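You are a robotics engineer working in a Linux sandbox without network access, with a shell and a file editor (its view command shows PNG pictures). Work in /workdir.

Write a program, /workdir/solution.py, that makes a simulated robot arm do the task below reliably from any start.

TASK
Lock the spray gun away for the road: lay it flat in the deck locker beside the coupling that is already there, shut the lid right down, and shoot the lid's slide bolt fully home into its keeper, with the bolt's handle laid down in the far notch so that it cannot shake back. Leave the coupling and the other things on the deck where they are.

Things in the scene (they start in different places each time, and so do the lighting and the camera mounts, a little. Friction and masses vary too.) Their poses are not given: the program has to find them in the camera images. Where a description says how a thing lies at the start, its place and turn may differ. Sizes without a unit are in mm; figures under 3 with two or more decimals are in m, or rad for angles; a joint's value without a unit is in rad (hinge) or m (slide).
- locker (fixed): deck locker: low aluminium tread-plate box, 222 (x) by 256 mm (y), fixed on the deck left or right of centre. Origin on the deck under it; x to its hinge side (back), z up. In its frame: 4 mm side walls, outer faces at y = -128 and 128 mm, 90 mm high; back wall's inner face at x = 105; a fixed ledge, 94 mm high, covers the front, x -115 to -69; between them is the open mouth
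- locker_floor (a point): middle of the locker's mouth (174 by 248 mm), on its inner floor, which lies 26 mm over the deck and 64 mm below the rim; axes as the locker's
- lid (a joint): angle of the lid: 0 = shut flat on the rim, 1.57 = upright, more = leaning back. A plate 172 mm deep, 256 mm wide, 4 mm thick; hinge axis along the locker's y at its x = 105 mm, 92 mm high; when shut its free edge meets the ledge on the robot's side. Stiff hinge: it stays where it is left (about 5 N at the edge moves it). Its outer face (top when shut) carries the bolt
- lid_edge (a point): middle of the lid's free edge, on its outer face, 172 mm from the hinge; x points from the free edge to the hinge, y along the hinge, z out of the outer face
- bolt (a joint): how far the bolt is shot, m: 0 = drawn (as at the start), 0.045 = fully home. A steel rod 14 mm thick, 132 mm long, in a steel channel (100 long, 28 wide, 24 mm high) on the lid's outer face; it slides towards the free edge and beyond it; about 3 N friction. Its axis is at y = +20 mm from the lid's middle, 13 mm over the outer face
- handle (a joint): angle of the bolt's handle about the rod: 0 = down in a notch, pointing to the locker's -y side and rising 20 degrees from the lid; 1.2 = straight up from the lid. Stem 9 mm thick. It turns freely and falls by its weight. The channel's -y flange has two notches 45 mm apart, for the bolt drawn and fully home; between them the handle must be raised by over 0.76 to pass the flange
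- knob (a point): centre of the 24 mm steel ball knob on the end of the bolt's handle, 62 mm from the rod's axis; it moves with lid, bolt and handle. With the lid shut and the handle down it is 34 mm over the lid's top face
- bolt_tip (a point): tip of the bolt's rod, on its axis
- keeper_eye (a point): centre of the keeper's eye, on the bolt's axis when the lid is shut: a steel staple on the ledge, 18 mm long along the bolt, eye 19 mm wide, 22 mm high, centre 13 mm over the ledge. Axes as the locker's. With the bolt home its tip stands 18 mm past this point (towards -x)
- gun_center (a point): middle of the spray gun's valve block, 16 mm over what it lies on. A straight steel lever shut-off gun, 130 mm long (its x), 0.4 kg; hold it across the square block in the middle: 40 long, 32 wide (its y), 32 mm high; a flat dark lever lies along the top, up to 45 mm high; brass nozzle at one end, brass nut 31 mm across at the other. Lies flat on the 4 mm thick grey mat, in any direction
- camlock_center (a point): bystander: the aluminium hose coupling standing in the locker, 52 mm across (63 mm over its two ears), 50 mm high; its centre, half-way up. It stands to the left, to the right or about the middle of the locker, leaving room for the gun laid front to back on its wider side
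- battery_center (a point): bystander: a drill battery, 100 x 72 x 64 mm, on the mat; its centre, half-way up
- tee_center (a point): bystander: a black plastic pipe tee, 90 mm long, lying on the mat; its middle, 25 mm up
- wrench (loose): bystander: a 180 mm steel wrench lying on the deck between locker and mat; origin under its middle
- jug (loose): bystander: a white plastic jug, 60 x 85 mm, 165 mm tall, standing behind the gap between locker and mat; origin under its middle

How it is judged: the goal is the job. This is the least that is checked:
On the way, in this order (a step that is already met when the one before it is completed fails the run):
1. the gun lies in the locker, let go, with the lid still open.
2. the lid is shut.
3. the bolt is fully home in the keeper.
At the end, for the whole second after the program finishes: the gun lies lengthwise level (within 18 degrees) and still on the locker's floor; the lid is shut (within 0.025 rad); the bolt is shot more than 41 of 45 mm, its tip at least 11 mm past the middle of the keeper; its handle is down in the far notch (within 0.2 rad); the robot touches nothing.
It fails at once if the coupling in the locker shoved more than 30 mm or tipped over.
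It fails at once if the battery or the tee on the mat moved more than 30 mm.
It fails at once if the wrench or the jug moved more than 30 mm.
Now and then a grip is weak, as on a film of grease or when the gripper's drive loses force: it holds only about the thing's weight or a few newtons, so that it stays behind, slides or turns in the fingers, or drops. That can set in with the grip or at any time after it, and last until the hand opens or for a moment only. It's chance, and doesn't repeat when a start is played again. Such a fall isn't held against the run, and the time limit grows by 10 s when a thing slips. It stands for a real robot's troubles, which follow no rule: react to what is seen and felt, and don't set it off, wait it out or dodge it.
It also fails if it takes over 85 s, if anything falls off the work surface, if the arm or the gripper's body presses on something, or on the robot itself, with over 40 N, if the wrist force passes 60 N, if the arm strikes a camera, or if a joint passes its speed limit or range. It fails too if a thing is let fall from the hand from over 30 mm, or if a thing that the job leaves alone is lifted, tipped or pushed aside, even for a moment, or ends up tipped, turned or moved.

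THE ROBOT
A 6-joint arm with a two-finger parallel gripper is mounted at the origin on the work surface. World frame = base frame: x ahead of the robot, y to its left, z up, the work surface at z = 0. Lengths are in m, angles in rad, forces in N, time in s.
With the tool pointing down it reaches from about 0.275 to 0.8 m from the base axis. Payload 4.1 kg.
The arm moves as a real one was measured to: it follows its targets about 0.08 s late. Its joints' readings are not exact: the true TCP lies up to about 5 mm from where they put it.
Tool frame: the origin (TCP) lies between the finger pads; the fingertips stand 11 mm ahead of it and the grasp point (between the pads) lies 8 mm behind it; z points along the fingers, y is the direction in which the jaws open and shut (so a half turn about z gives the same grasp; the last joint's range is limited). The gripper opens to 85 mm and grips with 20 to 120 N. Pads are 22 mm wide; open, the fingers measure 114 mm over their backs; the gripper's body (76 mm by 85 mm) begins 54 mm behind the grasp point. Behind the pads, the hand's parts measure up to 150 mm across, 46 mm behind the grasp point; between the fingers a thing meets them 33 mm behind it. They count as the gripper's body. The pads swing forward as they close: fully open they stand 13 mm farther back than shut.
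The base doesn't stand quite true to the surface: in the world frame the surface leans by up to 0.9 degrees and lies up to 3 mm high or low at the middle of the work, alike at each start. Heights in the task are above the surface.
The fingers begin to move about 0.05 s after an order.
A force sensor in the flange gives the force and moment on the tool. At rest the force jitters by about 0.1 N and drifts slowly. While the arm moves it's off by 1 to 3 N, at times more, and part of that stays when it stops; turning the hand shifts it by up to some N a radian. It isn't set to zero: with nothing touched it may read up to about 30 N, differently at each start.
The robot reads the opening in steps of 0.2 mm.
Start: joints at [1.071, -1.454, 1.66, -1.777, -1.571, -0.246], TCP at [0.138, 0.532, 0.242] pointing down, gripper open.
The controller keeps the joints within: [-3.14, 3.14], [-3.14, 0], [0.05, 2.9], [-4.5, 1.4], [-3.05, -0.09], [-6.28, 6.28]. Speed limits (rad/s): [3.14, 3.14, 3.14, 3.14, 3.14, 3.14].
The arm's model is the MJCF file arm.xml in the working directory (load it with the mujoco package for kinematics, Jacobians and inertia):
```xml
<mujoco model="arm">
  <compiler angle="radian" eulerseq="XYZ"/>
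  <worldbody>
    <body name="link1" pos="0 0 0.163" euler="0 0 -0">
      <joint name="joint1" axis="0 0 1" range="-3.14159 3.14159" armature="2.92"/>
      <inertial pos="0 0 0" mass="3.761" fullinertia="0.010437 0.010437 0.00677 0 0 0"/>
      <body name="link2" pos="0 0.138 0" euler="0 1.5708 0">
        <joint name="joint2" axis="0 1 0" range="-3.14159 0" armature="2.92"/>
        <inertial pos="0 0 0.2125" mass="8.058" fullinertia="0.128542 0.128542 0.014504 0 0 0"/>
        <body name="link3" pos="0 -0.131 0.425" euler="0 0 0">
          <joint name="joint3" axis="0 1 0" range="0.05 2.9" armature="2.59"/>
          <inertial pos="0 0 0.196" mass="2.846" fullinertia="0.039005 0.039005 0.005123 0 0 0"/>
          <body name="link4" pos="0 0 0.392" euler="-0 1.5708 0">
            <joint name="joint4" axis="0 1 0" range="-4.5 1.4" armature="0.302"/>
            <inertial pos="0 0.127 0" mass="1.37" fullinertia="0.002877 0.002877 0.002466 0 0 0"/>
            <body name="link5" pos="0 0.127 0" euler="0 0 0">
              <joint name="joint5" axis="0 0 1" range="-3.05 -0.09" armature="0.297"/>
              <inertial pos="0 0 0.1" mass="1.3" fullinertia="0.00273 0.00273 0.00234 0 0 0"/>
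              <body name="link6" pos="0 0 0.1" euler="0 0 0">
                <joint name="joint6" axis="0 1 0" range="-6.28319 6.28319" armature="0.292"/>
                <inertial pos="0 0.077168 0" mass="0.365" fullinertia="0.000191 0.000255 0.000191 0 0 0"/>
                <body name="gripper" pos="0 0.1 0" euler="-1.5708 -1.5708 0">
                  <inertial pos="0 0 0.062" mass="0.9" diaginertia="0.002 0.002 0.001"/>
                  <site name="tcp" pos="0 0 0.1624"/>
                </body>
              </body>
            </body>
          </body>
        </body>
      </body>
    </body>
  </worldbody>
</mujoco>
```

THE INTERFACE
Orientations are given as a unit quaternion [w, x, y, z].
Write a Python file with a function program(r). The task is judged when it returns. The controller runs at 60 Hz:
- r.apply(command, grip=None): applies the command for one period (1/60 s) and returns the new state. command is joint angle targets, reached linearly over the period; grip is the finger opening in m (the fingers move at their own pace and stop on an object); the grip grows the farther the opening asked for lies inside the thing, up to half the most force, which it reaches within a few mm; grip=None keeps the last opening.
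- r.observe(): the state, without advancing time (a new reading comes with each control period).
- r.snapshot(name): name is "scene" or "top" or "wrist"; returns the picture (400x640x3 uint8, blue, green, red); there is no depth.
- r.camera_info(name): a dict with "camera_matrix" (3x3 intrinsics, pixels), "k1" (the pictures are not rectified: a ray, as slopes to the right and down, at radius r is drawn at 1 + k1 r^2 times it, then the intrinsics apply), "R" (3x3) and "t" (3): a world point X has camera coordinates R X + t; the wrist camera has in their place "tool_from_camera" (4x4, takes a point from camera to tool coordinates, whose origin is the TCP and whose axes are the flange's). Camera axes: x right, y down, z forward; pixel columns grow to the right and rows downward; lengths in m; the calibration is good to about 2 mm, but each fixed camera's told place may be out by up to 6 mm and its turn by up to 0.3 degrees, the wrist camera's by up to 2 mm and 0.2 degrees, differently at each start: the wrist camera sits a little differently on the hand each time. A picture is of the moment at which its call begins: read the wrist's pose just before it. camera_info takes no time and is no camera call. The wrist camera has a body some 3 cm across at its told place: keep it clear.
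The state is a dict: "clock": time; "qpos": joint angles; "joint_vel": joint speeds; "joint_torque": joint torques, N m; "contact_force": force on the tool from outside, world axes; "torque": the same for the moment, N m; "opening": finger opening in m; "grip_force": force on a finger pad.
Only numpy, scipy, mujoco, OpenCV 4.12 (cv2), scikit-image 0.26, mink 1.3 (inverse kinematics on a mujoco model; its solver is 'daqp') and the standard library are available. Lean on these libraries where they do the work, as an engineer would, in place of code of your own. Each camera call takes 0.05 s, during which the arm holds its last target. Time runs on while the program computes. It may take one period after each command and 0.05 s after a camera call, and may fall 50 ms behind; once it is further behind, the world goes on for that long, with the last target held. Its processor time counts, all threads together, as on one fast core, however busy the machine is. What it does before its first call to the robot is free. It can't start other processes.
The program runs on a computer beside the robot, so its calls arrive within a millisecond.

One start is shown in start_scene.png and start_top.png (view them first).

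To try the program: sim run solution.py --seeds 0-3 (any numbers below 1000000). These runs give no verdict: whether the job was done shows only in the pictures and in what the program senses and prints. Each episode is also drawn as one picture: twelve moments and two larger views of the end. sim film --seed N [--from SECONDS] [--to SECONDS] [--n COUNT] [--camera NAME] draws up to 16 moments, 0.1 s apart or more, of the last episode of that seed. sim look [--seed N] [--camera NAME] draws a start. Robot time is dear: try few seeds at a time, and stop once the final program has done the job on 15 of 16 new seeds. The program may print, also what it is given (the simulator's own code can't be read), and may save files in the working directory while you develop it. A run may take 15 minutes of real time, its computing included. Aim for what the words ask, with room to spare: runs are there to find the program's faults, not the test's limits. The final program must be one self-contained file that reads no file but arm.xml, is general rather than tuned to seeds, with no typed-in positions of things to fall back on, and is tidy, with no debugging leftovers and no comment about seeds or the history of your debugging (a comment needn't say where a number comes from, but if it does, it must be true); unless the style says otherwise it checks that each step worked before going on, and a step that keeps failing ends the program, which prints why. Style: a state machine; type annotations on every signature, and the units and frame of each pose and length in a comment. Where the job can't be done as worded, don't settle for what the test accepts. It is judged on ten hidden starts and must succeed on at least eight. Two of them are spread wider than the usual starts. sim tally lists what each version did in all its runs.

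```bash
cd /workdir; ls -la; sim --help; nproc; python -V
```

View /workdir/start_scene.png

View /workdir/start_top.png

```text
total 752
drwxr-xr-x  3 agent agent   4096 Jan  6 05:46 .
drwxr-xr-x 23 root  root    4096 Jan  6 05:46 ..
-rw-r--r--  1 agent agent   1908 Jan  1  1970 arm.xml
drwxr-xr-x  2 agent agent   4096 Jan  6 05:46 pics
-rw-r--r--  1 agent agent 411433 Jan  1  1970 start_scene.png
-rw-r--r--  1 agent agent 336733 Jan  1  1970 start_top.png
usage: sim [-h] {run,look,film,tally} ...

positional arguments:
  {run,look,film,tally}

options:
  -h, --help            show this help message and exit
4
Python 3.13.15
```

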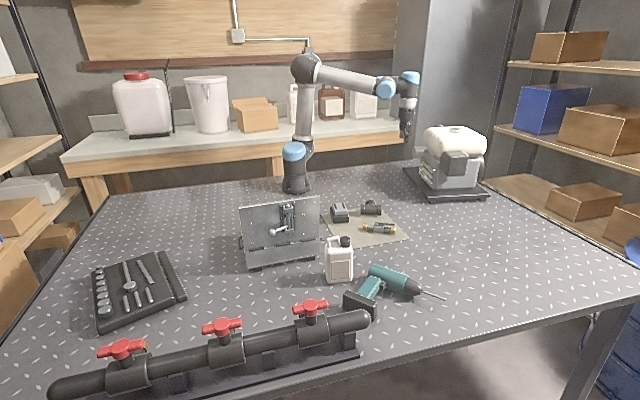

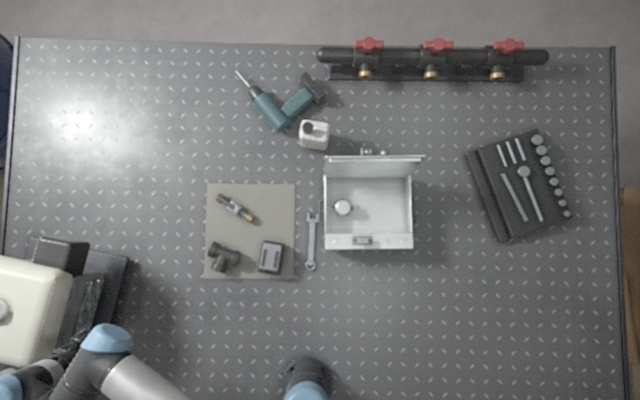

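```bash
cd /workdir; for c in run look film tally; do sim $c --help; done; ls pics; for s in 1 2 3 4 5 6; do sim look --seed $s --camera top; done; sim look --seed 1 --camera wrist
```

```text
usage: sim run [-h] [--seeds SEEDS] [--film] program

positional arguments:
  program

options:
  -h, --help     show this help message and exit
  --seeds SEEDS
  --film
usage: sim look [-h] [--seed SEED] [--camera CAMERA]

options:
  -h, --help       show this help message and exit
  --seed SEED
  --camera CAMERA
usage: sim film [-h] [--seed SEED] [--from START] [--to STOP] [--n N]
                [--camera CAMERA]

options:
  -h, --help       show this help message and exit
  --seed SEED
  --from START
  --to STOP
  --n N
  --camera CAMERA
usage: sim tally [-h] [program]

positional arguments:
  program

options:
  -h, --help  show this help message and exit
picture: /workdir/pics/look_1.png
picture: /workdir/pics/look_2.png
picture: /workdir/pics/look_3.png
picture: /workdir/pics/look_4.png
picture: /workdir/pics/look_5.png
picture: /workdir/pics/look_6.png
picture: /workdir/pics/look_7.png
```

```bash
cd /workdir; python -c "
import cv2,numpy as np
ims=[cv2.imread(f'pics/look_{i}.png') for i in range(1,8)]
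print([i.shape for i in ims])
cv2.imwrite('m.png',np.vstack([np.hstack(ims[0:2]),np.hstack(ims[2:4]),np.hstack(ims[4:6])]))
"
```

View /workdir/m.png

View /workdir/pics/look_7.png

```text
[(400, 640, 3), (400, 640, 3), (400, 640, 3), (400, 640, 3), (400, 640, 3), (400, 640, 3), (400, 640, 3)]
```

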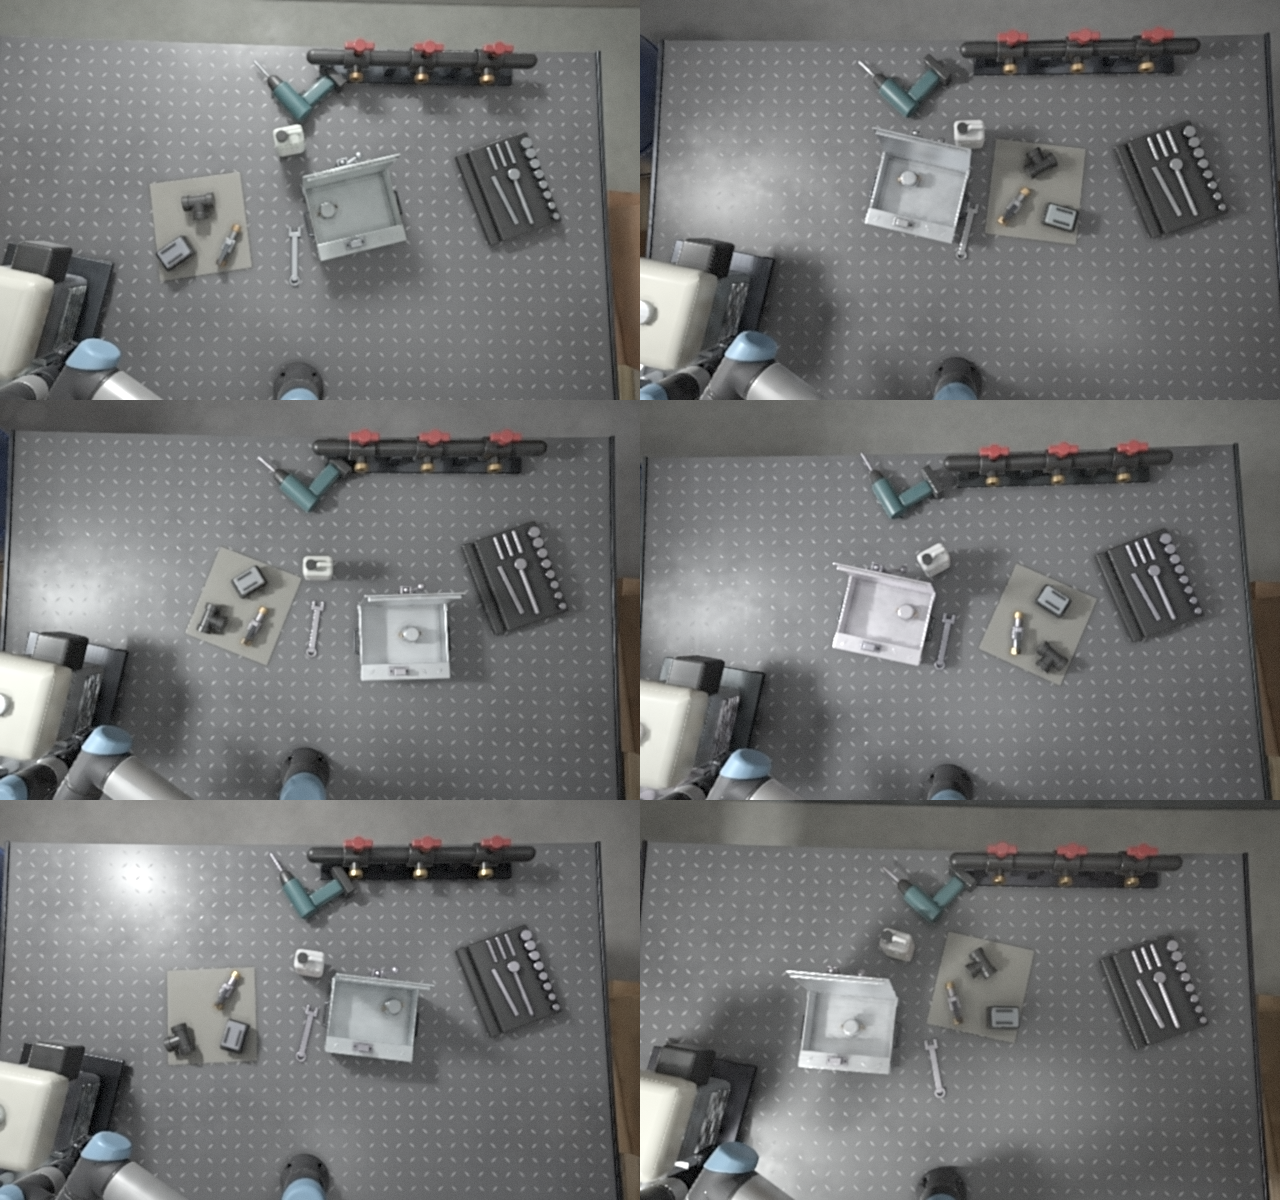

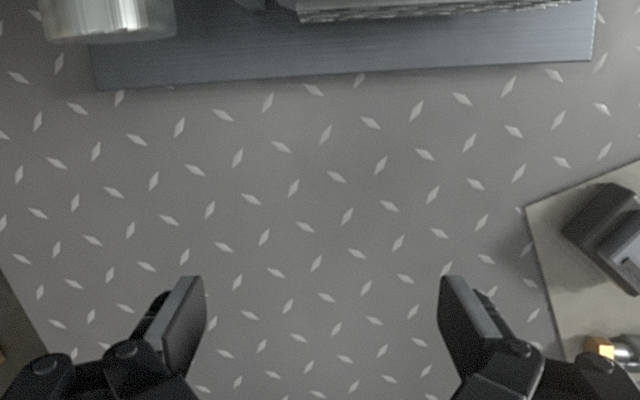

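```bash
cd /workdir; cat > base.py <<'E'
import numpy as np, mujoco, mink, cv2, pickle
from scipy.spatial.transform import Rotation as Rot
m=mujoco.MjModel.from_xml_path('arm.xml'); cfg=mink.Configuration(m)
task=mink.FrameTask('tcp','site',1.0,1.0); lim=[mink.ConfigurationLimit(m)]
def fk(q):
    cfg.update(q); return cfg.get_transform_frame_to_world('tcp','site').as_matrix()
def ik(T,q,n=30):
    cfg.update(q); task.set_target(mink.SE3.from_matrix(T))
    for i in range(n):
        v=mink.solve_ik(cfg,[task],1.0,'daqp',damping=1e-6,limits=lim); 
        v*=min(1,0.4/max(1e-9,np.abs(v).max()))
        cfg.integrate_inplace(v,1.0)
        if np.abs(v).max()<1e-4:break
    return cfg.q.copy()
def down(p,yaw):
    T=np.eye(4);T[:3,:3]=Rot.from_euler('z',yaw).as_matrix()@np.diag([1,-1,-1.]);T[:3,3]=p;return T
def backp(cam,uv,z):
    K=cam['camera_matrix'];R=cam['R'];t=cam['t']
    x=cv2.undistortPoints(np.array(uv,float).reshape(-1,1,2),K,np.array([cam['k1'],0,0,0]))[:,0]
    d=np.c_[x,np.ones(len(x))]@R;o=-R.T@t
    return o+d*((z-o[2])/d[:,2])[:,None]
if __name__=='__main__':
    np.set_printoptions(precision=4,suppress=True)
    d=pickle.load(open('data/p0.pkl','rb'))
    print(fk(np.array([1.071,-1.454,1.66,-1.777,-1.571,-0.246])))
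    print(backp(d['top'][1],[[320,260],[405,240],[230,245]],0.094),backp(d['top'][1],[[230,245]],0.02))
    cv2.imwrite('m.png',cv2.resize(d['top'][0][110:300,130:430],None,fx=4,fy=4,interpolation=cv2.INTER_CUBIC))
E
python base.py
```

View /workdir/m.png

```text
[[ 0.2511  0.968   0.0003  0.138 ]
 [ 0.968  -0.2511  0.0001  0.5323]
 [ 0.0001  0.0002 -1.      0.2425]
 [ 0.      0.      0.      1.    ]]
[[ 0.3832 -0.0502  0.094 ]
 [ 0.444  -0.2957  0.094 ]
 [ 0.4226  0.2073  0.094 ]] [[0.4208 0.2198 0.02  ]]
```

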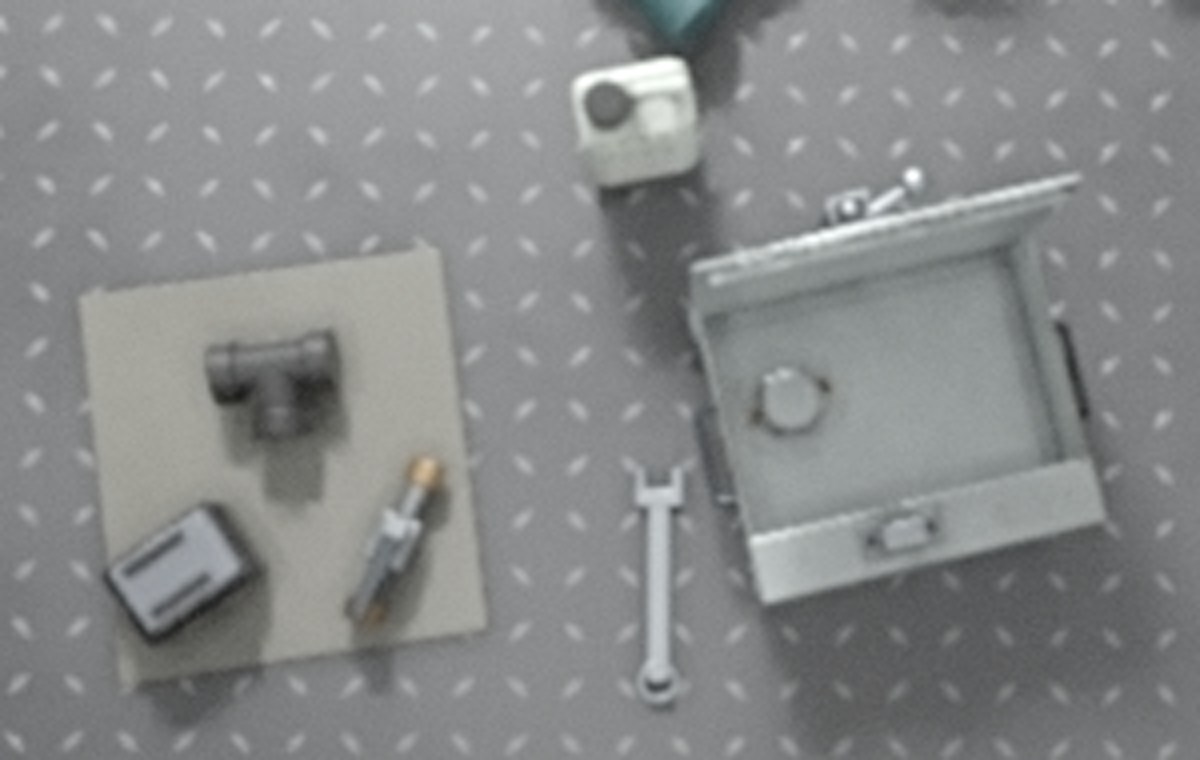

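```bash
cd /workdir; cat > p1.py <<'E'
exec(open('base.py').read().split("if __name__")[0])
def program(r):
    q=r.observe()['qpos']; out=[]
    def go(T,dur,g=None,hint=None):
        nonlocal q
        q0=q.copy(); s=q.copy()
        if hint is not None: s[0]=hint[0]; s[5]=hint[1]
        q1=ik(T,s); n=int(dur*60)
        for i in range(1,n+1):
            u=i/n;u=u*u*(3-2*u); r.apply(q0+(q1-q0)*u,g)
        for i in range(20): r.apply(q1,g)
        q=q1
    def snap():
        s=r.observe(); out.append((r.snapshot('wrist'),r.camera_info('wrist'),fk(s['qpos']),s))
        print(s['contact_force'],s['opening'])
    go(down([.43,.21,.25],np.pi),2.2,hint=(0.2,-2.9)); snap()
    go(down([.43,.21,.12],np.pi-.45),1); snap()
    go(down([.43,.21,.30],np.pi),1,0.0); snap()
    go(down([.50,-.15,.30],np.pi+.25),1.5,0.032); snap()
    go(down([.50,-.15,.18],np.pi+.25),1.0,0.085); snap()
    pickle.dump(out,open('data/p1.pkl','wb'))
    im=[o[0] for o in out]+[r.snapshot('scene')]
    cv2.imwrite('m.png',np.vstack([np.hstack(im[i:i+2]) for i in (0,2,4)]))
E
sim run p1.py --seeds 1
```

View /workdir/m.png

```text
seed 1: ran (9.97 s)
  peaks (forces smoothed over 0.04 s; joint_speed as a share of its limit): {'wrist_N': 1.21, 'joint_speed': 0.59}
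  printed:
    [ 2.07297462 -1.96859844 -5.65731648] 0.08533
    [ 3.73333298 -4.50397054 -5.51441659] 0.08533
    [ 2.48227148 -2.66781627 -5.77972458] 0.0
    [ 1.09843792 -1.97221854 -5.62109924] 0.032039000000000005
    [ 0.68197719 -2.43280947 -5.13730184] 0.085008
seed 1 drawn, picture: /workdir/pics/film_2_1.png
1 run
```

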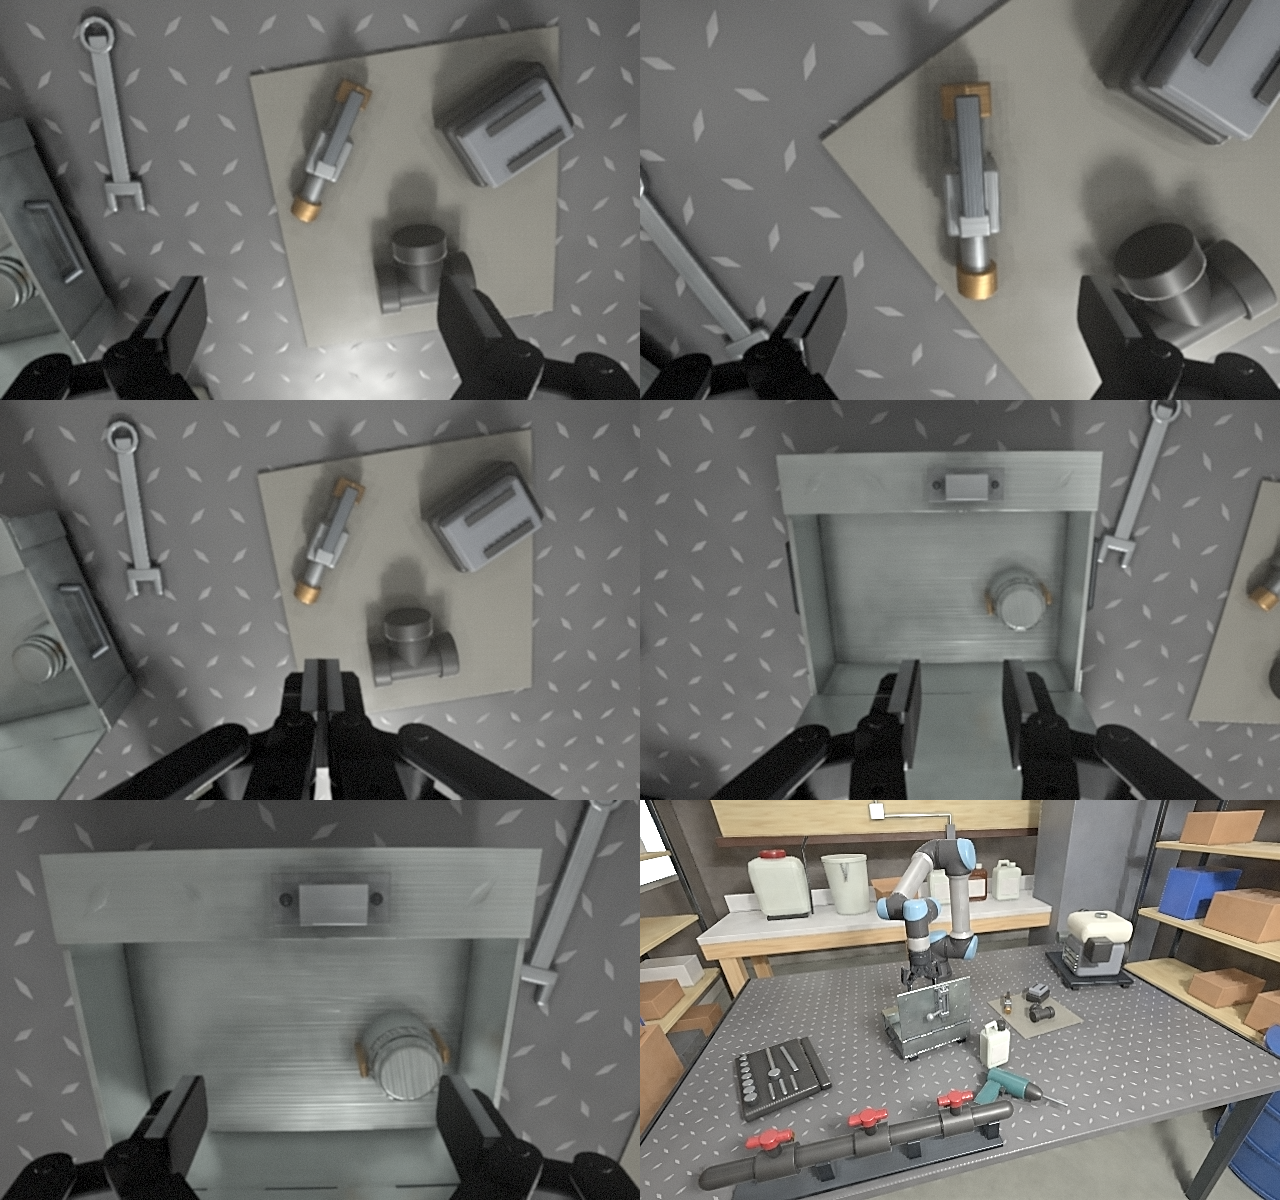

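```bash
cd /workdir; for s in $(seq 10 33); do f=$(sim look --seed $s --camera top | awk '{print $2}'); cp $f data/top_$s.png; done; for s in 1 2 3 4 5 6; do cp pics/look_$s.png data/top_$s.png; done; python -c "
import cv2,numpy as np
ims=[cv2.imread(f'data/top_{i}.png')[100:320,120:500] for i in range(10,34)]
cv2.imwrite('m.png',np.vstack([np.hstack(ims[i:i+4]) for i in range(0,24,4)]))
"
```

View /workdir/m.png

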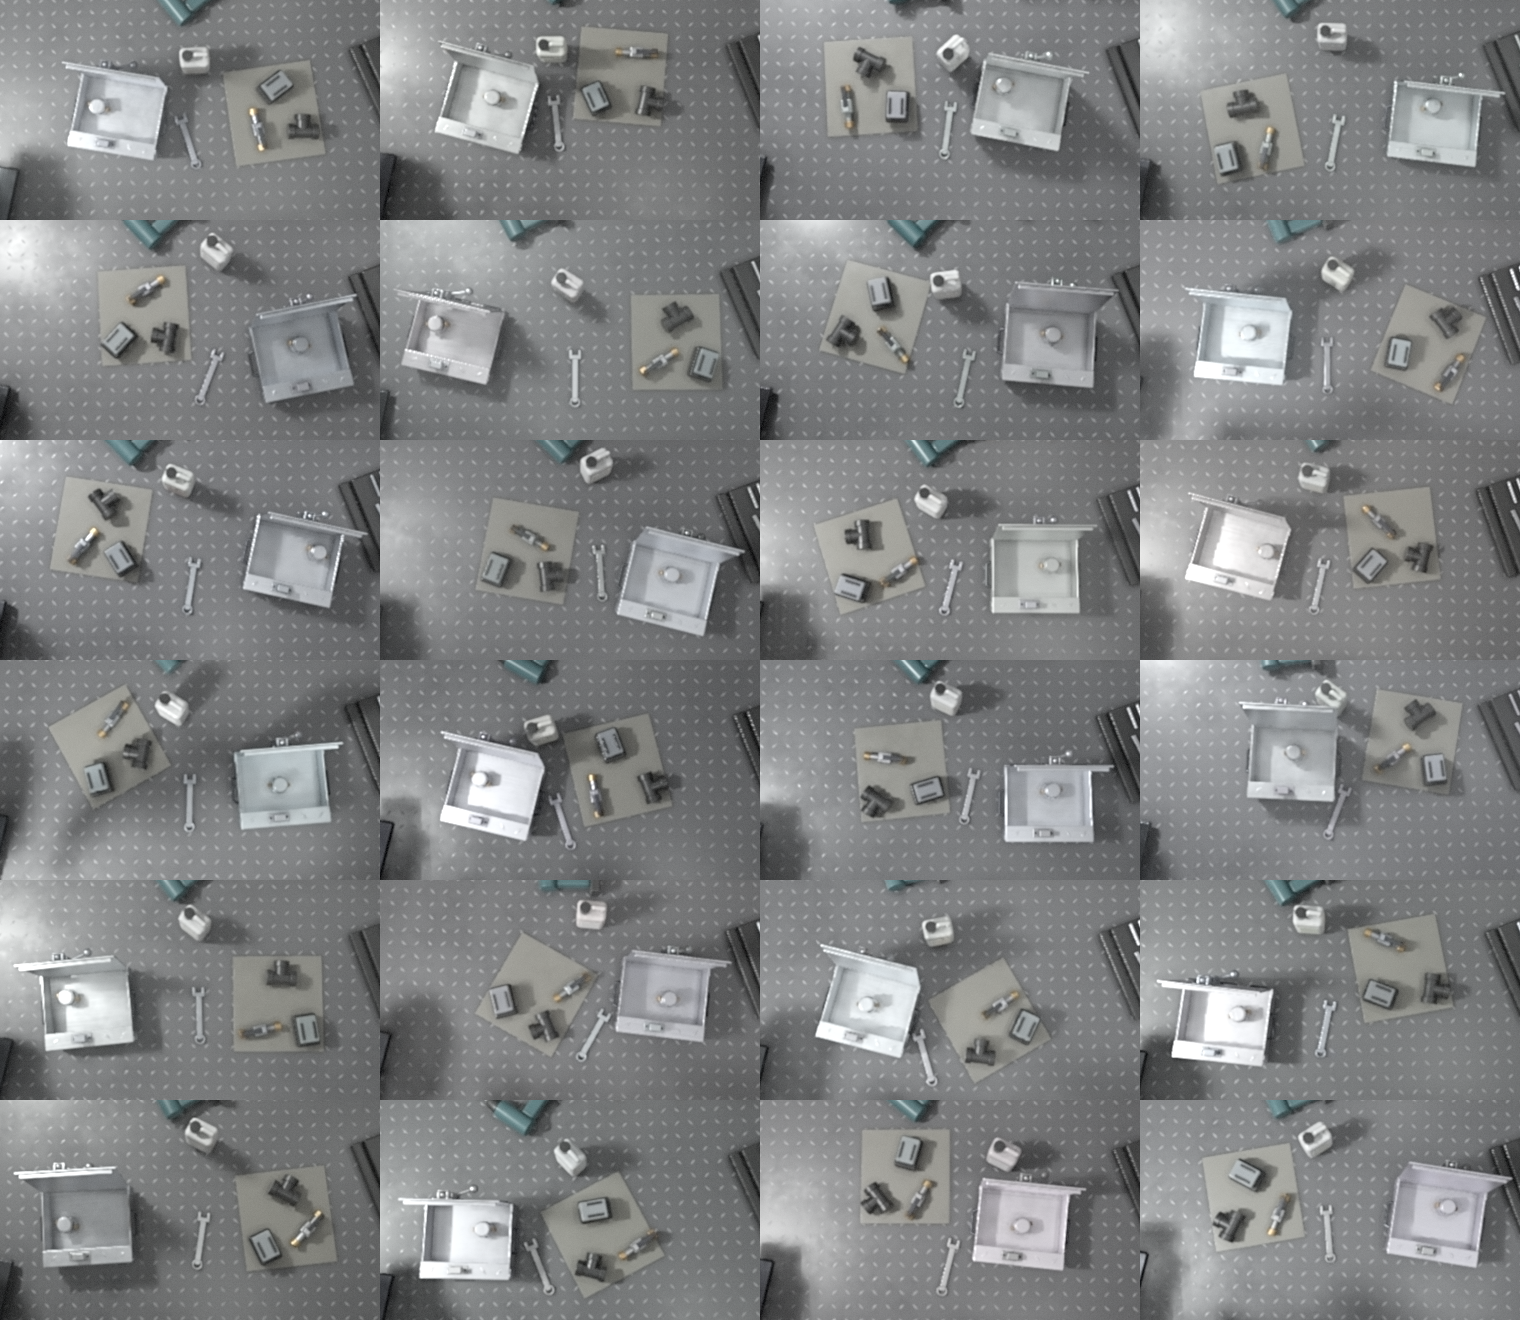

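```bash
cd /workdir; cat > vis.py <<'E'
import numpy as np, cv2
from dataclasses import dataclass
from scipy.spatial.transform import Rotation
Array=np.ndarray
def frame(x,y,z,yaw):
    T=np.eye(4);T[:3,:3]=Rotation.from_euler('z',yaw).as_matrix();T[:3,3]=x,y,z;return T
def tf(T,p): return np.asarray(p,float)@T[:3,:3].T+T[:3,3]
class View:
    def __init__(s,img,info,tool=None):
        s.image=img;s.K=np.array(info['camera_matrix']);s.k1=info['k1']
        if 'R' in info:
            T=np.eye(4);T[:3,:3]=info['R'];T[:3,3]=info['t'];s.cw=T;s.pose=np.linalg.inv(T)
        else:
            s.pose=tool@info['tool_from_camera'];s.cw=np.linalg.inv(s.pose)
        s.gray=np.log(cv2.cvtColor(img,cv2.COLOR_BGR2GRAY).astype(np.float32)+20)
    def project(s,p):
        c=tf(s.cw,p);x=c[...,:2]/np.maximum(c[...,2:],1e-3)
        r2=np.minimum((x*x).sum(-1,keepdims=True),2.0)
        return x*(1+s.k1*r2)*s.K[0,0]+s.K[:2,2]
    def rays(s,uv):
        x=cv2.undistortPoints(np.array(uv,float).reshape(-1,1,2),s.K,np.array([s.k1,0,0,0]))[:,0]
        return np.c_[x,np.ones(len(x))]@s.pose[:3,:3].T
    def at_height(s,uv,z):
        d=s.rays(uv);o=s.pose[:3,3];return o+d*((z-o[2])/d[:,2])[:,None]
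    def sample(s,ch,p):
        uv=s.project(p).astype(np.float32)
        return cv2.remap(ch,uv,None,cv2.INTER_LINEAR,borderMode=cv2.BORDER_REPLICATE)
def grid(xs,ys,z):
    X,Y=np.meshgrid(xs,ys,indexing='ij');return np.stack([X,Y,np.full_like(X,z)],-1)
def find_locker(top):
    step=.003
    xs=np.arange(.15,.9,step);ys=np.arange(-.6,.6,step)
    plan=top.sample(top.gray,grid(xs,ys,.092))
    h,w=plan.shape;best=[]
    for yaw in np.radians(np.arange(-40,41,2.)):
        M=cv2.getRotationMatrix2D((w/2,h/2),-np.degrees(yaw),1)
        im=cv2.warpAffine(plan,M,(w,h),borderMode=cv2.BORDER_REPLICATE)
        gx=cv2.blur(cv2.Sobel(im,-1,0,1),(21,1));gy=cv2.blur(cv2.Sobel(im,-1,1,0),(1,15))
        sq=lambda g:np.tanh(g/.6)
        at=lambda g,x,y:np.roll(g,(-round(x/step),-round(y/step)),(0,1))
        ex=sq(gx);ey=sq(gy); ax=np.abs(ex);ay=np.abs(ey)
        sc=0
        for y in (-.096,-.032,.032,.096):
            sc=sc+at(np.maximum(ex,-.3*ex),-.115,y)+.5*at(ax,-.069,y)
        for side in (-1,1):
            e=np.maximum(-side*ey,.3*side*ey)
            for x,wt in ((-.092,1.5),(-.04,.7),(.01,.7),(.06,.7)):
                sc=sc+wt*at(e,x,side*.128)
        sc=sc+at(ay,-.092,.02)*0
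        r,c=np.unravel_index(sc.argmax(),sc.shape)
        c0,r0=cv2.invertAffineTransform(M)@[c,r,1]
        best.append((sc.max(),xs[0]+r0*step,ys[0]+c0*step,yaw))
    best.sort(reverse=True)
    return best
def brass(img):
    f=cv2.GaussianBlur(img,(0,0),.7).astype(np.float32)
    b,g,r=f[...,0],f[...,1],f[...,2]
    return np.minimum(r-b,3*(g-b))/(r+25)
E
cat > t1.py <<'E'
from vis import *
import pickle,time
info=pickle.load(open('data/p0.pkl','rb'))['top'][1]
ims=[];bs=[]
for i in list(range(10,34))+[1,2,3,4]:
    v=View(cv2.imread(f'data/top_{i}.png'),info);t=time.time()
    b=find_locker(v);sc,x,y,yaw=b[0]
    other=max([k[0] for k in b if np.hypot(k[1]-x,k[2]-y)>.03]+[0])
    print(i,np.round(b[0],3),round(other,2),round(time.time()-t,2))
    im=v.image.copy();T=frame(x,y,0,yaw)
    cv2.polylines(im,[np.int32(v.project(tf(T,[[105e-3,.128,.09],[-.115,.128,.094],[-.115,-.128,.094],[.105,-.128,.09]])))],False,(0,0,255))
    im[brass(v.image)>.2]=(0,255,0)
    ims.append(im[100:320,120:500])
cv2.imwrite('m.png',np.vstack([np.hstack(ims[i:i+4]) for i in range(0,28,4)]))
E
python t1.py
```

View /workdir/m.png

```text
10 [ 9.997  0.512  0.188 -0.175] 8.12 0.1
11 [ 9.476  0.542  0.218 -0.244] 8.46 0.11
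12 [11.844  0.549 -0.227 -0.175] 8.21 0.11
13 [11.88   0.497 -0.323 -0.105] 5.56 0.09
14 [11.075  0.463 -0.341  0.209] 6.38 0.09
15 [ 8.842  0.508  0.307 -0.209] 8.56 0.09
16 [10.06   0.491 -0.307 -0.07 ] 7.5 0.09
17 [11.678  0.492  0.227 -0.105] 7.81 0.1
18 [11.988  0.503 -0.32  -0.209] 6.01 0.09
19 [12.522  0.427 -0.306 -0.244] 7.32 0.11
20 [11.663  0.465 -0.267  0.   ] 6.48 0.09
21 [11.744  0.52   0.242 -0.244] 7.71 0.09
22 [12.151  0.486 -0.288  0.105] 8.4 0.09
23 [12.589  0.463  0.2   -0.209] 7.76 0.09
24 [11.829  0.438 -0.306  0.   ] 6.85 0.09
25 [10.017  0.555  0.089 -0.035] 7.46 0.09
26 [9.465 0.477 0.278 0.14 ] 7.89 0.09
27 [12.708  0.51  -0.291 -0.105] 6.26 0.09
28 [11.318  0.472  0.211 -0.244] 8.46 0.09
29 [12.814  0.434  0.284 -0.105] 7.17 0.09
30 [10.917  0.485  0.274  0.07 ] 6.04 0.08
31 [11.461  0.441  0.273 -0.035] 8.98 0.09
32 [11.405  0.485 -0.226 -0.07 ] 8.13 0.08
33 [11.698  0.5   -0.33  -0.14 ] 7.62 0.08
1 [11.23   0.524 -0.146  0.244] 8.14 0.08
2 [12.138  0.569  0.077 -0.209] 8.32 0.08
3 [12.11   0.445 -0.291  0.035] 6.26 0.09
4 [11.894  0.502  0.167 -0.209] 9.2 0.09
```

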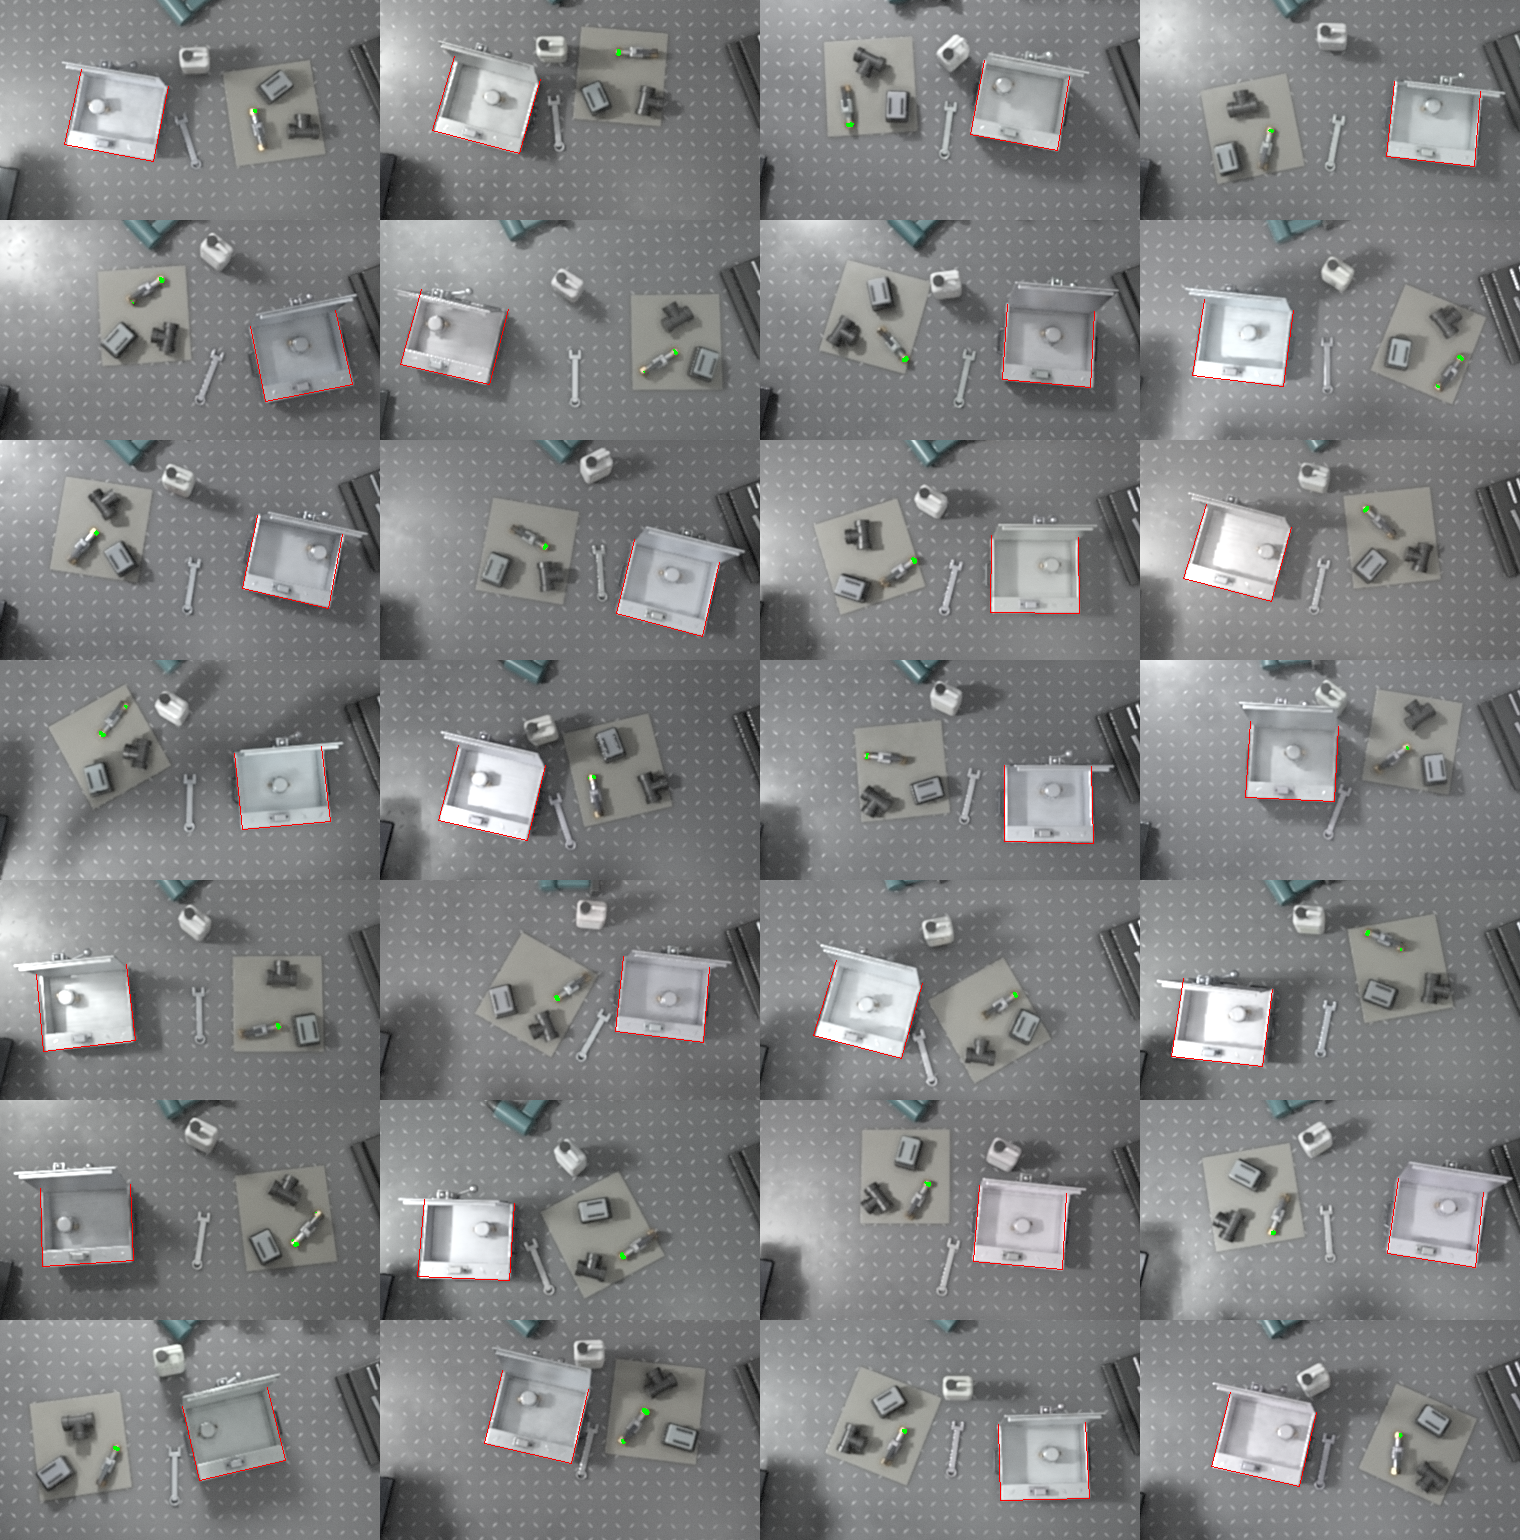

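```bash
cd /workdir; cat > p2.py <<'E'
exec(open('base.py').read().split("if __name__")[0])
exec(open('vis.py').read().replace('@dataclass',''))
import time
def program(r):
    np.set_printoptions(precision=4,suppress=True)
    q=r.observe()['qpos']; out={}; P=fk(q)[:3,3]; Y=1.317; log=[]
    def step(qq,g=None):
        s=r.apply(qq,g);log.append(np.r_[s['clock'],fk(s['qpos'])[:3,3],s['contact_force'],fk(qq)[:3,3]]);return s
    def go(p,yaw,dur,g=None):
        nonlocal q,P,Y
        q0=q.copy(); s=q.copy(); s[0]=np.arctan2(p[1],p[0])-.28; s[5]=s[0]-yaw
        q1=ik(down(p,yaw),s); n=int(dur*60)
        for i in range(1,n+1):
            u=i/n;u=u*u*(3-2*u); step(q0+(q1-q0)*u,g)
        for i in range(15): step(q1,g)
        q=q1;P=p;Y=yaw
    def snap(k,n='wrist'):
        s=r.observe(); out[k]=(r.snapshot(n),r.camera_info(n),fk(s['qpos'])); return View(*out[k])
    top=snap('top','top');snap('scene','scene')
    _,x,y,yaw=find_locker(top)[0];L=frame(x,y,0,yaw);out['L']=L
    n,lab,st,ce=cv2.connectedComponentsWithStats(np.uint8(brass(top.image)>.2))
    pts=top.at_height(ce,.02);c=[(st[i,4],i) for i in range(1,n) if .25<pts[i,0]<.8 and abs(pts[i,1])<.5]
    g=pts[max(c)[1]];print(L[:2,3],yaw,g)
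    go(np.r_[P[:2],.34],Y,.6)
    go(np.r_[g[:2]+[.03,0],.33],np.pi,1.6);snap('g1')
    go(np.r_[g[:2]+[.02,0],.20],np.pi,.7);snap('g2')
    go(np.r_[g[:2],.33],np.pi,.7)
    go(tf(L,[0,0,.33]),np.pi+yaw,1.2);snap('l1')
    go(tf(L,[0.,0,.22]),np.pi+yaw,.7);snap('l2')
    go(tf(L,[0.,0,.33]),np.pi+yaw,.7)
    go(tf(L,[.13,0,.34]),np.pi+yaw,.7,0.);snap('lid')
    def arc(a):
        # tip position
        rr=.150; off=.004+.011*np.sin(min(a,1.57))
        p=np.array([.105-rr*np.cos(a)+off*np.sin(a)+.011*max(0,a-1.57)*2,.08,.092+rr*np.sin(a)+.002*np.cos(a)+.011])
        return tf(L,p)
    go(arc(2.15)+[0,0,.09],np.pi+yaw,.6);go(arc(2.15),np.pi+yaw,.7)
    f0=r.observe()['contact_force'];t0=len(log)
    a=2.15
    while a>-.1:
        a-= (.6 if a>.15 else .08)/60
        q=ik(down(arc(a),np.pi+yaw),q,2);s=step(q)
        if np.linalg.norm(s['contact_force']-f0)>(20):break
    print('end',a,fk(s['qpos'])[:3,3])
    go(arc(a)+[0,0,.08],np.pi+yaw,.6,.085)
    go(tf(L,[0.03,0,.26]),np.pi+yaw,.7);snap('k1')
    go(tf(L,[0.03,-.02,.20]),np.pi+yaw+np.pi/2,1.3);snap('k2')
    snap('top2','top')
    out['log']=np.array(log);out['t0']=t0
    pickle.dump(out,open('data/p2_%d_%d.pkl'%(x*1000,y*1000),'wb'))
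E
sim run p2.py --seeds 14,15,24,31 ; ls data/p2*
```

```text
seed 14: ran (20.87 s, 0.12 s of it while the program computed)
  peaks (forces smoothed over 0.04 s; joint_speed as a share of its limit): {'wrist_N': 23.79, 'joint_speed': 0.87}
  printed:
    [ 0.4704 -0.306 ] 0.20943951023931956 [0.6982 0.1054 0.02  ]
    end 0.016000000000001312 [ 0.4102 -0.2373  0.1087]
seed 15: ran (21.43 s, 0.12 s of it while the program computed)
  peaks (forces smoothed over 0.04 s; joint_speed as a share of its limit): {'wrist_N': 23.25, 'joint_speed': 1.0}
  printed:
    [0.5284 0.3362] -0.24434609527920614 [ 0.4639 -0.3314  0.02  ]
    end -0.029333333333332014 [0.5043 0.4247 0.1024]
seed 24: ran (20.88 s, 0.13 s of it while the program computed)
  peaks (forces smoothed over 0.04 s; joint_speed as a share of its limit): {'wrist_N': 25.38, 'joint_speed': 0.8}
  printed:
    [ 0.432 -0.3  ] 0.0 [0.5744 0.2535 0.02  ]
    end 0.016000000000001312 [ 0.3874 -0.2202  0.1087]
seed 31: ran (21.34 s, 0.11 s of it while the program computed)
  peaks (forces smoothed over 0.04 s; joint_speed as a share of its limit): {'wrist_N': 23.39, 'joint_speed': 1.0}
  printed:
    [0.4749 0.3163] -0.06981317007977318 [ 0.4149 -0.1413  0.02  ]
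    end -0.022666666666665353 [0.4358 0.3992 0.1031]
seed 14 drawn, picture: /workdir/pics/film_6_14.png
seed 15 drawn, picture: /workdir/pics/film_6_15.png
seed 24 drawn, picture: /workdir/pics/film_6_24.png
seed 31 drawn, picture: /workdir/pics/film_6_31.png
4 run
data/p2_432_-300.pkl
data/p2_470_-306.pkl
data/p2_474_316.pkl
data/p2_528_336.pkl
```

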